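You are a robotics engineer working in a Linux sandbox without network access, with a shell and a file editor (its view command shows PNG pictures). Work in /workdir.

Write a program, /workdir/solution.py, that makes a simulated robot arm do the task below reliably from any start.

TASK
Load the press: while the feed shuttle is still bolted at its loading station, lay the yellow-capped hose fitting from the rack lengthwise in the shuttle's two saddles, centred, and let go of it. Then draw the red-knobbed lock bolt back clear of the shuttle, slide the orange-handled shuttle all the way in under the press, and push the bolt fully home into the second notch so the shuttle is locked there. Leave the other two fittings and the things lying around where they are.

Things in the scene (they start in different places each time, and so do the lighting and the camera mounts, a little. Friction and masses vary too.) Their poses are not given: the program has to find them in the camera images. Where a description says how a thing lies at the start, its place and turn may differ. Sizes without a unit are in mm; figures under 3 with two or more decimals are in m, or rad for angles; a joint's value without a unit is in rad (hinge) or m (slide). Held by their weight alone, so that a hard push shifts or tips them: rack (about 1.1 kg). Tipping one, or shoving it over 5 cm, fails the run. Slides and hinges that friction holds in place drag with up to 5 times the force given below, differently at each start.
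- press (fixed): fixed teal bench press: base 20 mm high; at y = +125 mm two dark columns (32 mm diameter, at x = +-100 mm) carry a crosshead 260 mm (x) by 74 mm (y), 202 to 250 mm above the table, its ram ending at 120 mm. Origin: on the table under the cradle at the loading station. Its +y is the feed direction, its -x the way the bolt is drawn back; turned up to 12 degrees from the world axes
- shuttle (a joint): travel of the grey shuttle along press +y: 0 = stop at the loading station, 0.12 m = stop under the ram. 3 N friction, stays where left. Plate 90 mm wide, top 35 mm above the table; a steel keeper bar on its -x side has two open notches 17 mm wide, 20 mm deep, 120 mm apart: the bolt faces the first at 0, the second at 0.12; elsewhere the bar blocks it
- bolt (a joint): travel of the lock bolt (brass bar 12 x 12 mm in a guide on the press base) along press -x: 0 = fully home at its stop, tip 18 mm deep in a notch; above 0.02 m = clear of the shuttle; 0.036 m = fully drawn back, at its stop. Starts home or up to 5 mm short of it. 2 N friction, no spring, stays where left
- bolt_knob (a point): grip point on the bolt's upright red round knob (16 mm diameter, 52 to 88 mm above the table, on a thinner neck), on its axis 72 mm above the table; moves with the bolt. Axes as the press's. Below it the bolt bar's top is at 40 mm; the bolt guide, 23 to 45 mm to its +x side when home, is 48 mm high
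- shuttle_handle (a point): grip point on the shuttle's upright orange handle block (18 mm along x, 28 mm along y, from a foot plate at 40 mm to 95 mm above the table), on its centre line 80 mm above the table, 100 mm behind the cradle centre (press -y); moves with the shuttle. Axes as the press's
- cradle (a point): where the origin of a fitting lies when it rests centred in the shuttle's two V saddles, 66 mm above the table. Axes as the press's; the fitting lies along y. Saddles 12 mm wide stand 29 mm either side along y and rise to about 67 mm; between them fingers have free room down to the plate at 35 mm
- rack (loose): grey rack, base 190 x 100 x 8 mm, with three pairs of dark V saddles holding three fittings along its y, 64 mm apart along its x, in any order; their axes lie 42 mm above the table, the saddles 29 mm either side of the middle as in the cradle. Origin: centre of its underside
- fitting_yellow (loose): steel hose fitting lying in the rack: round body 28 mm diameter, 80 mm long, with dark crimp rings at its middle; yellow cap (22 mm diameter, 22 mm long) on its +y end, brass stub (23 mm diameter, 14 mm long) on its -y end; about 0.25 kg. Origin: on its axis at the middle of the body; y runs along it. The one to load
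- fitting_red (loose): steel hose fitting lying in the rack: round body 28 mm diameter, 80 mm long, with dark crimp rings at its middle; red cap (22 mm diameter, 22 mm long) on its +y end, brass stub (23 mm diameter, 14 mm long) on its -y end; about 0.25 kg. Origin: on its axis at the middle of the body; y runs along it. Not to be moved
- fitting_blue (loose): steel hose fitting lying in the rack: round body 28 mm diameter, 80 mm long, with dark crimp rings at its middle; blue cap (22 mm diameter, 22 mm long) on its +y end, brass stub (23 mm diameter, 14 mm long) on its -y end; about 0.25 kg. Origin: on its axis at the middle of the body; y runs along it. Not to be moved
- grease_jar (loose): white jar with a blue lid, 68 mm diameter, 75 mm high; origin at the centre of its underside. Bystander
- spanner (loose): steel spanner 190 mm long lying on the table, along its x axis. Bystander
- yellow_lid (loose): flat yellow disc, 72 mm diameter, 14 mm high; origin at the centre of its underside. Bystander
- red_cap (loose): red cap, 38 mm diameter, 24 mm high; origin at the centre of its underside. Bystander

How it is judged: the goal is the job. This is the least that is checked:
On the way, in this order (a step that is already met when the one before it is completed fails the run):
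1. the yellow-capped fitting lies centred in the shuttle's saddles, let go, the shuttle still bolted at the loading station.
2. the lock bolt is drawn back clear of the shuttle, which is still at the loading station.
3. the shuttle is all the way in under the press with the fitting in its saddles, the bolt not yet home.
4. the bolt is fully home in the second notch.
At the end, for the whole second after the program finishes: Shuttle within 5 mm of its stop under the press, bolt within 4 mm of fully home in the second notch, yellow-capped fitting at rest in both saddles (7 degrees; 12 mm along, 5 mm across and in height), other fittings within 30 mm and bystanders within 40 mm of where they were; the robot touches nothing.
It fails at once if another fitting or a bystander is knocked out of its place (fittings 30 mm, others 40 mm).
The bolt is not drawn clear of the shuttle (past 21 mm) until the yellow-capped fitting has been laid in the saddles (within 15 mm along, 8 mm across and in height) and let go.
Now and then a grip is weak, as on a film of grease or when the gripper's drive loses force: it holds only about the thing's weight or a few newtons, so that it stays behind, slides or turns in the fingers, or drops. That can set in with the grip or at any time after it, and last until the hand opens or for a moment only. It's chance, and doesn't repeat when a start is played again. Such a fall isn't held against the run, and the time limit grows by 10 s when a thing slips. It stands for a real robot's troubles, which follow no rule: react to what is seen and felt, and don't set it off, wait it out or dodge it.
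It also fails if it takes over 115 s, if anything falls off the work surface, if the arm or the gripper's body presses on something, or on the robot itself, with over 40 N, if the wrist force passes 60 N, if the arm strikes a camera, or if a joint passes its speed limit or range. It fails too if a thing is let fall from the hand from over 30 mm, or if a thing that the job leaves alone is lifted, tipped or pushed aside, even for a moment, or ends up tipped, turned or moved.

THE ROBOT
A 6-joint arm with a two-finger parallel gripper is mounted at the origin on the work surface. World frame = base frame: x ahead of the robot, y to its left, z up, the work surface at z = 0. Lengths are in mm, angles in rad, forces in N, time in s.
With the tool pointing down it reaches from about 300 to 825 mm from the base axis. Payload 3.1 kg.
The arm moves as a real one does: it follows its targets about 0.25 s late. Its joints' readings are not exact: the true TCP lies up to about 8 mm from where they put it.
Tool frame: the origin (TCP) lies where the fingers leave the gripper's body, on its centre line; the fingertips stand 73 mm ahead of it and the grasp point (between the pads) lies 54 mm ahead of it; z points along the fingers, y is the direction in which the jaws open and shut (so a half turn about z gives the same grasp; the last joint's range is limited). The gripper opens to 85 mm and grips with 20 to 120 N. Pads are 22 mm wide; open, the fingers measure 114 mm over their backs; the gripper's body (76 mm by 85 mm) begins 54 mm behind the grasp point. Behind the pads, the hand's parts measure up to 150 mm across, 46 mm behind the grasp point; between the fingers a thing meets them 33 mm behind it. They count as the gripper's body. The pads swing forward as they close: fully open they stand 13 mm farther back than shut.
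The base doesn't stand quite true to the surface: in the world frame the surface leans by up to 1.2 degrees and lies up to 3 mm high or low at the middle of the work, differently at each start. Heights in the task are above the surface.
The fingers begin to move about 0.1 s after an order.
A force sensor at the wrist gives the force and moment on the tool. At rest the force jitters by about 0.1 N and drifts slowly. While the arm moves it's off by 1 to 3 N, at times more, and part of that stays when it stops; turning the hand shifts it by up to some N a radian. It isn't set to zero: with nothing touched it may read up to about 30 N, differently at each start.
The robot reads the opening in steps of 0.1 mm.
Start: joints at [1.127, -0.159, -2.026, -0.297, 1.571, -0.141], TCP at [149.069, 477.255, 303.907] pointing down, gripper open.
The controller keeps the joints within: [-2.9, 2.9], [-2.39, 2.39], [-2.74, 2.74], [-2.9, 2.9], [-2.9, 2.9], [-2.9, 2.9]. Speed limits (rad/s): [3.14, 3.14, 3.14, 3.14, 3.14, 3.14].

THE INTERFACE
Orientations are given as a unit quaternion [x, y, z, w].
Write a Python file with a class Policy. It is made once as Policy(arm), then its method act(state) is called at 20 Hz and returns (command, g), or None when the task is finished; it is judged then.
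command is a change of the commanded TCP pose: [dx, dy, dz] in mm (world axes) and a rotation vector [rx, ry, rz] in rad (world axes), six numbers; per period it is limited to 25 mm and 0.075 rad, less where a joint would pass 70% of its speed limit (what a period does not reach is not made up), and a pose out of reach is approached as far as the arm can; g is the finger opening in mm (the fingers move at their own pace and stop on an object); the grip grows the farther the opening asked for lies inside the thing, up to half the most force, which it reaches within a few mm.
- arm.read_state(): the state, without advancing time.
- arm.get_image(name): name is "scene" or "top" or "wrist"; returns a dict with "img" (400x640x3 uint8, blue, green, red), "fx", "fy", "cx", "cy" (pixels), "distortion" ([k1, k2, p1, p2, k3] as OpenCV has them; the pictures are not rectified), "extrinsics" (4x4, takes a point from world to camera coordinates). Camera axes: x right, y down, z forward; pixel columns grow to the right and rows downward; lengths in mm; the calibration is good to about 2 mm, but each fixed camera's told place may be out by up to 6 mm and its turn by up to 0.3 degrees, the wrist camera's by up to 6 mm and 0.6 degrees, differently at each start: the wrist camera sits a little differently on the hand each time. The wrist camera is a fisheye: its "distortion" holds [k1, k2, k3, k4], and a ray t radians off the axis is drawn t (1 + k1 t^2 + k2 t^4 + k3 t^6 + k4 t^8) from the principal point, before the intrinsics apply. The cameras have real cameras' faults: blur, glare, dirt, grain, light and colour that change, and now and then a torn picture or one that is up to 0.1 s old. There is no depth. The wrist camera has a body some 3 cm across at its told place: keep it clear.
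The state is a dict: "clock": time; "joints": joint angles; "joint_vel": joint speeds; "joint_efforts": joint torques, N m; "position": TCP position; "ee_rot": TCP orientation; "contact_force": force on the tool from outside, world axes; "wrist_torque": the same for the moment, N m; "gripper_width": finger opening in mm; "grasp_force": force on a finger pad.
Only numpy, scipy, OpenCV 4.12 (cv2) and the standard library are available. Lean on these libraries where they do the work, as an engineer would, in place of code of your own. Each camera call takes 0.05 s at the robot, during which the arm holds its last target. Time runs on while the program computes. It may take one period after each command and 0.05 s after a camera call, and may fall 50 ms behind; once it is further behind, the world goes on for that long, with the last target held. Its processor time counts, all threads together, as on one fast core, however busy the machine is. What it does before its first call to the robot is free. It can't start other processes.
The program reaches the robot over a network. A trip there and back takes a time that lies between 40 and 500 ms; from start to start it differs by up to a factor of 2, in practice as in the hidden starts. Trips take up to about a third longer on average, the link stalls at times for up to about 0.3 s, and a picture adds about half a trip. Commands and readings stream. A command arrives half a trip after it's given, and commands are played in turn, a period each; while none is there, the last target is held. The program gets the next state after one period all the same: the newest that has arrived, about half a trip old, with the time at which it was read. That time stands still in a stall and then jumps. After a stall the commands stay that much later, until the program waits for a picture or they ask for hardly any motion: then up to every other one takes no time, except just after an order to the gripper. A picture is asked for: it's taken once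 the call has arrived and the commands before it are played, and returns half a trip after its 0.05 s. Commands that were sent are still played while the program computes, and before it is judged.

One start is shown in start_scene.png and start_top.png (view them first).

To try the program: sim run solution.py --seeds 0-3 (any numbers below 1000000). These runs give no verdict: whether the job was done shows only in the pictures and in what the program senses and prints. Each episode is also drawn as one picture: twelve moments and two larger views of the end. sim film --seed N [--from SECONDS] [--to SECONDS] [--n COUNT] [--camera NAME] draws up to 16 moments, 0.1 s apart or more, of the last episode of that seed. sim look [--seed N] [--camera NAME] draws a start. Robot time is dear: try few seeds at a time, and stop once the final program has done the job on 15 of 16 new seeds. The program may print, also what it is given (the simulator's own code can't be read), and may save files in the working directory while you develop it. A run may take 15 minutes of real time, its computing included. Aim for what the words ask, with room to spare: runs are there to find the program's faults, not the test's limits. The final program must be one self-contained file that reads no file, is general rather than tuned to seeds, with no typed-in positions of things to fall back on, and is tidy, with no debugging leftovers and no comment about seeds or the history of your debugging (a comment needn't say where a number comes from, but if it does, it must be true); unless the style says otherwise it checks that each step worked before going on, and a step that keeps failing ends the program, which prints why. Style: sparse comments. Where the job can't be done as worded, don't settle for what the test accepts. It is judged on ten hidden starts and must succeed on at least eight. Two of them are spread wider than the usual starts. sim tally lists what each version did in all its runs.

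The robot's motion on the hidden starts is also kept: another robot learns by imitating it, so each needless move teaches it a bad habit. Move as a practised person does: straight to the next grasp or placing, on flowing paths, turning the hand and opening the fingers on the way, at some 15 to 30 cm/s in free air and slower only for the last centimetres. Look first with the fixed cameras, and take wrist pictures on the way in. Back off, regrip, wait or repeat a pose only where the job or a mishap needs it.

View /workdir/start_scene.png

View /workdir/start_top.png

```bash
cd /workdir; ls -la; sim --help; sim run --help; sim look --help; sim film --help; nproc; python3 -c "import cv2,scipy,sys;print(cv2.__version__,scipy.__version__,sys.version)"
```

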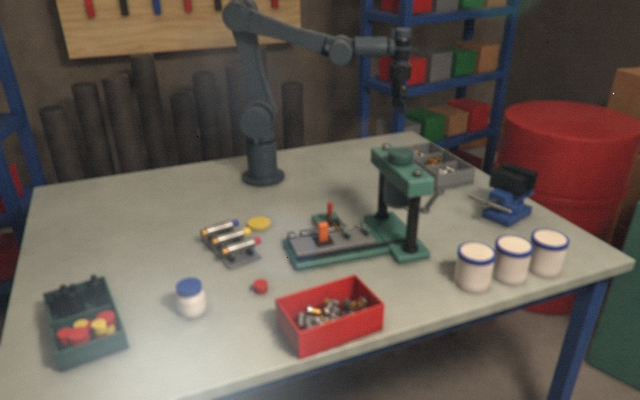

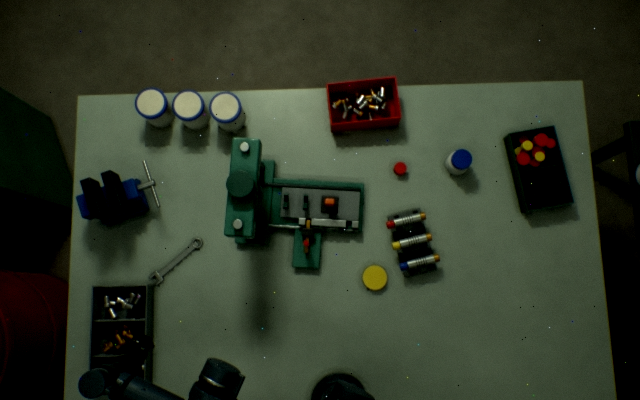

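```text
total 692
drwxr-xr-x  3 agent agent   4096 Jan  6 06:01 .
drwxr-xr-x 23 root  root    4096 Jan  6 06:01 ..
drwxr-xr-x  2 agent agent   4096 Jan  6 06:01 pics
-rw-r--r--  1 agent agent 372057 Jan  1  1970 start_scene.png
-rw-r--r--  1 agent agent 323330 Jan  1  1970 start_top.png
usage: sim [-h] {run,look,film,tally} ...

positional arguments:
  {run,look,film,tally}

options:
  -h, --help            show this help message and exit
usage: sim run [-h] [--seeds SEEDS] [--film] program

positional arguments:
  program

options:
  -h, --help     show this help message and exit
  --seeds SEEDS
  --film
usage: sim look [-h] [--seed SEED] [--camera CAMERA]

options:
  -h, --help       show this help message and exit
  --seed SEED
  --camera CAMERA
usage: sim film [-h] [--seed SEED] [--from START] [--to STOP] [--n N]
                [--camera CAMERA]

options:
  -h, --help       show this help message and exit
  --seed SEED
  --from START
  --to STOP
  --n N
  --camera CAMERA
4
4.12.0 1.16.1 3.13.15 (main, Aug  5 2026, 12:25:43) [GCC 15.3.0]
```

```bash
cd /workdir; for c in top scene wrist; do sim look --seed 1 --camera $c; done; sim look --seed 2;  ls -la pics; sim tally
```

```text
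picture: /workdir/pics/look_1.png
picture: /workdir/pics/look_2.png
picture: /workdir/pics/look_3.png
picture: /workdir/pics/look_4.png
total 1496
drwxr-xr-x 2 agent agent   4096 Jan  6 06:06 .
drwxr-xr-x 3 agent agent   4096 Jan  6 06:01 ..
-rw-r--r-- 1 agent agent 349823 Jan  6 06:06 look_1.png
-rw-r--r-- 1 agent agent 388875 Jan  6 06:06 look_2.png
-rw-r--r-- 1 agent agent 400754 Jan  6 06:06 look_3.png
-rw-r--r-- 1 agent agent 380826 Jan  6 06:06 look_4.png
no runs yet
```

View /workdir/pics/look_1.png

View /workdir/pics/look_2.png

View /workdir/pics/look_3.png

View /workdir/pics/look_4.png

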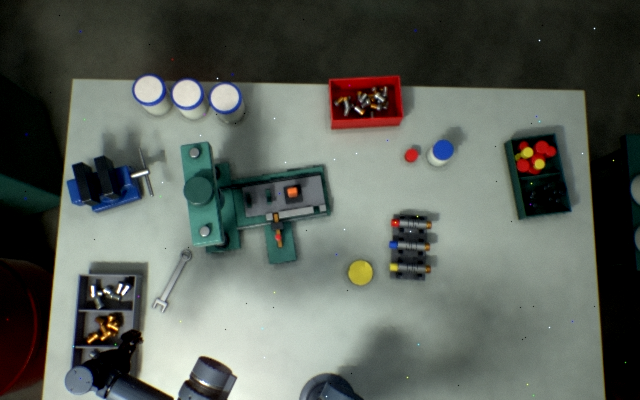

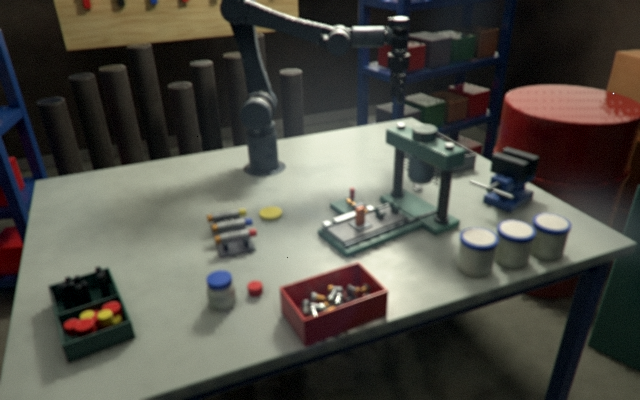

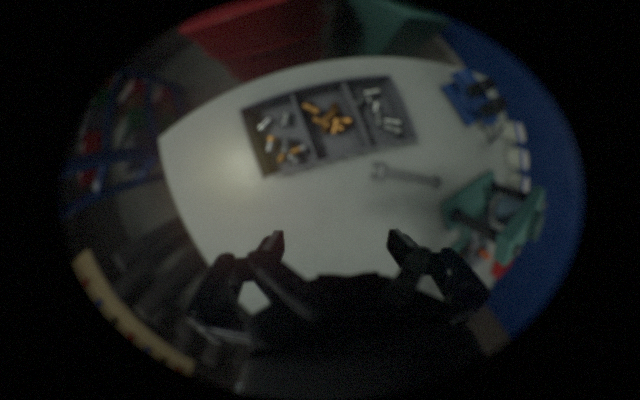

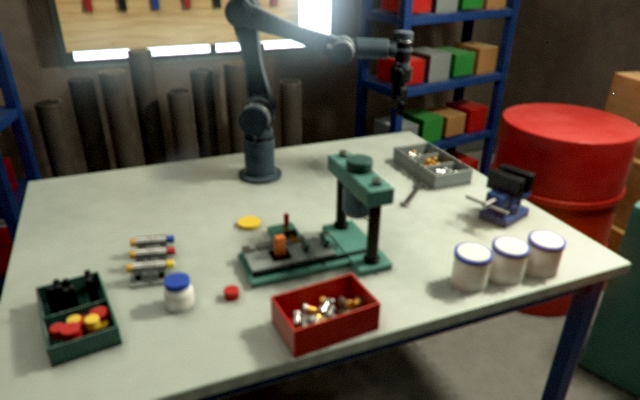

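```bash
cd /workdir; mkdir -p data dev; cat > dev/probe0.py <<'E'
import pickle, numpy as np, os, time
class Policy:
    def __init__(s, arm): s.arm=arm
    def act(s, st):
        d={'st':st}
        for n in ['top','scene','wrist']:
            d[n]=s.arm.get_image(n); print(n, s.arm.read_state()['clock'])
        d['top2']=s.arm.get_image('top')
        k=int(d['top']['img'].sum())
        print(k, os.getcwd(), st)
        pickle.dump(d,open(f'data/s_{time.time():.0f}_{k}.pkl','wb'))
        return None
E
time sim run dev/probe0.py --seeds 0-11; ls data
```

```text
seed 0: ran (3.01 s)
  peaks (forces smoothed over 0.04 s; joint_speed as a share of its limit): {'wrist_N': 0.07, 'joint_speed': 0.0}
  printed:
    top 0.2667
    scene 0.725
    wrist 1.1583
    58837631 /workdir {'clock': 0.0, 'joints': array([ 1.12773173, -0.15849467, -2.03291766, -0.28940877,  1.57375662,
           -0.14101362]), 'joint_vel': array([ 0.00010782, -0.00107067, -0.00146093, -0.00098952, -0.00071813,
            0.0001871 ]), 'joint_efforts': array([-2.27162551e-02, -2.38789101e+01,  1.82270375e+01, -4.45152981e+00,
           -8.42524483e-03,  5.08438160e-03]), 'position': array([147.0164063 , 474.87604902, 298.6549269 ]), 'ee_rot': array([ 0.80542865,  0.59264826, -0.00696208,  0.00206307]), 'contact_force': array([ 2.39837239,  4.61470085, -7.72994447]), 'wrist_torque': array([ 0.11817532, -0.14567964, -0.04925755]), 'grasp_force': 0.0, 'gripper_width': 85.36200000000001}
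seed 1: ran (3.07 s)
  peaks (forces smoothed over 0.04 s; joint_speed as a share of its limit): {'wrist_N': 0.1, 'joint_speed': 0.0}
  printed:
    top 0.2917
    scene 0.725
    wrist 1.1583
    76716466 /workdir {'clock': 0.0, 'joints': array([ 1.13163141, -0.15848942, -2.03291576, -0.28942607,  1.57436318,
           -0.14099737]), 'joint_vel': array([ 0.0025807 , -0.00081274, -0.00145195,  0.00061986,  0.00163201,
            0.00044341]), 'joint_efforts': array([-2.56136032e-01, -2.34365910e+01,  1.82865411e+01, -4.45365352e+00,
           -3.44192862e-03,  1.18428523e-02]), 'position': array([145.07720005, 475.49031949, 298.65725222]), 'ee_rot': array([ 0.8042773 ,  0.59420906, -0.00709603,  0.00180656]), 'contact_force': array([ 0.68859479, -4.39574329, -1.99317397]), 'wrist_torque': array([-0.04065891,  0.02163374, -0.04689215]), 'grasp_force': 0.0, 'gripper_width': 85.36200000000001}
seed 2: ran (3.0 s)
  peaks (forces smoothed over 0.04 s; joint_speed as a share of its limit): {'wrist_N': 0.08, 'joint_speed': 0.0}
  printed:
    top 0.3
    scene 0.7083
    wrist 1.1417
    43816497 /workdir {'clock': 0.0, 'joints': array([ 1.12721694, -0.15311995, -2.0265223 , -0.28917609,  1.57372682,
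           -0.14099227]), 'joint_vel': array([-7.47136331e-04, -6.03844181e-04,  1.69748898e-03, -2.26226404e-05,
            2.72951175e-04, -5.95822349e-04]), 'joint_efforts': array([ 3.31443507e-02, -1.43651255e+01,  2.75000605e+01, -4.64245684e+00,
           -4.94650591e-03, -9.08505134e-03]), 'position': array([148.13711883, 476.63336062, 299.44584623]), 'ee_rot': array([ 0.8055893 ,  0.5924345 , -0.00660851,  0.00188798]), 'contact_force': array([-0.17927514, -1.67799986, -6.63267517]), 'wrist_torque': array([ 0.05362205,  0.09330156, -0.02360932]), 'grasp_force': 0.0, 'gripper_width': 85.36200000000001}
seed 3: ran (3.14 s)
  peaks (forces smoothed over 0.04 s; joint_speed as a share of its limit): {'wrist_N': 0.12, 'joint_speed': 0.0}
  printed:
    top 0.3167
    scene 0.7833
    wrist 1.2417
    53534334 /workdir {'clock': 0.0, 'joints': array([ 1.12241967, -0.15849473, -2.03292517, -0.28941302,  1.56728121,
           -0.14100046]), 'joint_vel': array([-2.32022552e-03, -5.73497055e-04,  1.36628342e-04, -8.19964978e-05,
           -6.40974092e-04, -3.20304389e-04]), 'joint_efforts': array([ 3.02881519e-01, -2.40262401e+01,  1.81958854e+01, -4.42937035e+00,
            1.31776612e-02, -1.75642126e-03]), 'position': array([150.46943597, 473.63830991, 298.6520179 ]), 'ee_rot': array([ 0.80698982,  0.59051992, -0.0054432 ,  0.00490095]), 'contact_force': array([ 2.17707427, -0.00680742,  0.20711295]), 'wrist_torque': array([-0.00643292, -0.02762335, -0.00931366]), 'grasp_force': 0.0, 'gripper_width': 85.36200000000001}
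seed 4: ran (2.82 s)
  peaks (forces smoothed over 0.04 s; joint_speed as a share of its limit): {'wrist_N': 1.35, 'joint_speed': 0.01}
  printed:
    top 0.275
    scene 0.625
    wrist 1.0167
    51852426 /workdir {'clock': 0.0, 'joints': array([ 1.13172903, -0.15332249, -2.03275534, -0.28949686,  1.57440707,
           -0.14100117]), 'joint_vel': array([ 0.0055951 ,  0.02377307, -0.02478506,  0.0153606 ,  0.00219241,
            0.00036951]), 'joint_efforts': array([-1.79274123e-01, -1.39347111e+01,  1.82613622e+01, -4.46149238e+00,
           -2.20170110e-02, -6.87697903e-03]), 'position': array([145.18663484, 475.85285083, 296.21576904]), 'ee_rot': array([ 0.80423333,  0.59423389, -0.0092775 ,  0.00296068]), 'contact_force': array([-5.42045486, -0.45512648, -1.63858849]), 'wrist_torque': array([ 0.00618566,  0.16729701, -0.05097358]), 'grasp_force': 0.0, 'gripper_width': 85.36200000000001}
seed 5: ran (3.16 s)
  peaks (forces smoothed over 0.04 s; joint_speed as a share of its limit): {'wrist_N': 0.07, 'joint_speed': 0.0}
  printed:
    top 0.325
    scene 0.775
    wrist 1.2583
    71156548 /workdir {'clock': 0.0, 'joints': array([ 1.12793356, -0.15849407, -2.03293484, -0.28941181,  1.57359983,
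           -0.14100874]), 'joint_vel': array([-2.68039503e-04, -8.64167915e-05, -1.79733446e-04, -6.25327966e-04,
            1.96129417e-04,  4.16331785e-04]), 'joint_efforts': array([-3.73252008e-02, -2.40769919e+01,  1.82043102e+01, -4.44326643e+00,
           -2.49126212e-02,  5.91219254e-03]), 'position': array([146.94145569, 474.89127017, 298.64581726]), 'ee_rot': array([ 0.80537001,  0.59272805, -0.00693122,  0.00213632]), 'contact_force': array([ 1.05808615, -5.42857198, -1.06069562]), 'wrist_torque': array([-0.33041032, -0.11024027,  0.22426597]), 'grasp_force': 0.0, 'gripper_width': 85.36200000000001}
seed 6: ran (3.59 s)
  peaks (forces smoothed over 0.04 s; joint_speed as a share of its limit): {'wrist_N': 1.33, 'joint_speed': 0.01}
  printed:
    top 0.3833
    scene 0.9417
    wrist 1.5667
    52672091 /workdir {'clock': 0.0, 'joints': array([ 1.13176918, -0.1533068 , -2.03278082, -0.28931912,  1.57441033,
           -0.14099387]), 'joint_vel': array([ 4.48299327e-03,  2.33354667e-02, -2.41136882e-02,  1.47529380e-02,
           -1.67244635e-03,  2.60473780e-05]), 'joint_efforts': array([-2.37641266e-01, -1.40240335e+01,  1.82620277e+01, -4.46001358e+00,
           -4.01277796e-03,  5.69400614e-03]), 'position': array([145.15214115, 475.82713988, 296.157828  ]), 'ee_rot': array([ 0.80422284,  0.5942463 , -0.0093745 ,  0.00301149]), 'contact_force': array([-2.4109437 ,  6.13941792,  0.68384457]), 'wrist_torque': array([0.16051316, 0.04910363, 0.05538546]), 'grasp_force': 0.0, 'gripper_width': 85.36200000000001}
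seed 7: ran (3.3 s)
  peaks (forces smoothed over 0.04 s; joint_speed as a share of its limit): {'wrist_N': 1.31, 'joint_speed': 0.01}
  printed:
    top 0.3417
    scene 0.8667
    wrist 1.3667
    56285587 /workdir {'clock': 0.0, 'joints': array([ 1.12264035, -0.15327835, -2.03278654, -0.28947313,  1.57375863,
           -0.14100724]), 'joint_vel': array([ 0.00040144,  0.02454864, -0.02473985,  0.01661518,  0.00151754,
           -0.00058315]), 'joint_efforts': array([ 1.19120046e-01, -1.44123384e+01,  1.81706502e+01, -4.44433667e+00,
           -1.03608920e-02, -1.75739428e-02]), 'position': array([149.59472493, 474.46003129, 296.17185844]), 'ee_rot': array([ 0.80692188,  0.59057798, -0.00918175,  0.00322774]), 'contact_force': array([ 1.28997316, -4.31210318,  0.47808347]), 'wrist_torque': array([-0.0846216 , -0.03047787, -0.00139544]), 'grasp_force': 0.0, 'gripper_width': 85.36200000000001}
seed 8: ran (2.96 s)
  peaks (forces smoothed over 0.04 s; joint_speed as a share of its limit): {'wrist_N': 0.06, 'joint_speed': 0.0}
  printed:
    top 0.3083
    scene 0.725
    wrist 1.1333
    39273739 /workdir {'clock': 0.0, 'joints': array([ 1.12906836, -0.15849175, -2.03292603, -0.28926454,  1.57403381,
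           -0.14099124]), 'joint_vel': array([ 1.67506444e-04, -8.43678673e-04, -9.59942521e-05,  1.92683182e-04,
           -1.04182188e-04,  2.86186220e-04]), 'joint_efforts': array([-1.07376221e-01, -2.35658941e+01,  1.82442632e+01, -4.41911368e+00,
           -2.02976428e-02, -4.38463783e-03]), 'position': array([146.33054343, 475.06797929, 298.61944294]), 'ee_rot': array([ 0.80503908,  0.59317604, -0.00709486,  0.00198265]), 'contact_force': array([-0.09379351,  0.22436052,  3.89488965]), 'wrist_torque': array([-0.04942091,  0.05764408, -0.00227027]), 'grasp_force': 0.0, 'gripper_width': 85.36200000000001}
seed 9: ran (2.85 s)
  peaks (forces smoothed over 0.04 s; joint_speed as a share of its limit): {'wrist_N': 0.02, 'joint_speed': 0.0}
  printed:
    top 0.2833
    scene 0.6667
    wrist 1.0667
    104143768 /workdir {'clock': 0.0, 'joints': array([ 1.13069896, -0.15849181, -2.03289554, -0.2892658 ,  1.57396851,
           -0.14099639]), 'joint_vel': array([ 0.00012389, -0.0012337 , -0.0004299 ,  0.000162  ,  0.00014377,
           -0.00030781]), 'joint_efforts': array([-2.07599279e-01, -2.33514923e+01,  1.82846924e+01, -4.45566589e+00,
           -2.35025598e-02,  1.66156862e-02]), 'position': array([145.56873491, 475.30912061, 298.63632759]), 'ee_rot': array([ 0.80455364,  0.59383458, -0.00706374,  0.0020096 ]), 'contact_force': array([-2.40151115, -1.60583036, -3.42264643]), 'wrist_torque': array([ 0.04628589, -0.07820785, -0.00108073]), 'grasp_force': 0.0, 'gripper_width': 85.36200000000001}
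seed 10: ran (3.02 s)
  peaks (forces smoothed over 0.04 s; joint_speed as a share of its limit): {'wrist_N': 1.36, 'joint_speed': 0.01}
  printed:
    top 0.2917
    scene 0.7
    wrist 1.175
    64728912 /workdir {'clock': 0.0, 'joints': array([ 1.13177096, -0.15330262, -2.03277303, -0.2894688 ,  1.57442364,
           -0.14100629]), 'joint_vel': array([ 5.54924589e-03,  2.35095875e-02, -2.33645396e-02,  1.43025679e-02,
           -6.28132536e-04, -6.90078826e-06]), 'joint_efforts': array([-2.39952783e-01, -1.40949132e+01,  1.82413983e+01, -4.46675829e+00,
           -1.08497243e-03,  5.44104739e-04]), 'position': array([145.16080596, 475.85265766, 296.19062654]), 'ee_rot': array([ 0.80421917,  0.5942525 , -0.00931025,  0.00296915]), 'contact_force': array([1.54799811, 7.9933504 , 4.65819569]), 'wrist_torque': array([-0.31244535, -0.05046906,  0.20127171]), 'grasp_force': 0.0, 'gripper_width': 85.36200000000001}
seed 11: ran (3.38 s)
  peaks (forces smoothed over 0.04 s; joint_speed as a share of its limit): {'wrist_N': 1.32, 'joint_speed': 0.01}
  printed:
    top 0.35
    scene 0.8583
    wrist 1.4
    125927044 /workdir {'clock': 0.0, 'joints': array([ 1.12268238, -0.15332451, -2.03276733, -0.28951751,  1.57258207,
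           -0.14099208]), 'joint_vel': array([ 0.00129639,  0.02437749, -0.02524081,  0.01528388,  0.00104354,
           -0.00037697]), 'joint_efforts': array([ 1.34190557e-01, -1.40617811e+01,  1.82045247e+01, -4.42906388e+00,
            1.21037724e-02, -2.67212837e-02]), 'position': array([149.74851949, 474.39348285, 296.21367683]), 'ee_rot': array([ 0.80691156,  0.59059416, -0.00885598,  0.00372094]), 'contact_force': array([-3.60405739,  2.30209931, -2.75514532]), 'wrist_torque': array([-0.03339684, -0.02271699,  0.03115281]), 'grasp_force': 0.0, 'gripper_width': 85.36200000000001}
12 run
s_1799215747_43816497.pkl
s_1799215747_76716466.pkl
s_1799215749_53534334.pkl
s_1799215749_58837631.pkl
s_1799215758_51852426.pkl
s_1799215759_71156548.pkl
s_1799215762_52672091.pkl
s_1799215763_56285587.pkl
s_1799215768_39273739.pkl
s_1799215769_104143768.pkl
s_1799215773_64728912.pkl
s_1799215775_125927044.pkl

real	0m41.275s
user	0m0.036s
sys	0m0.011s
```

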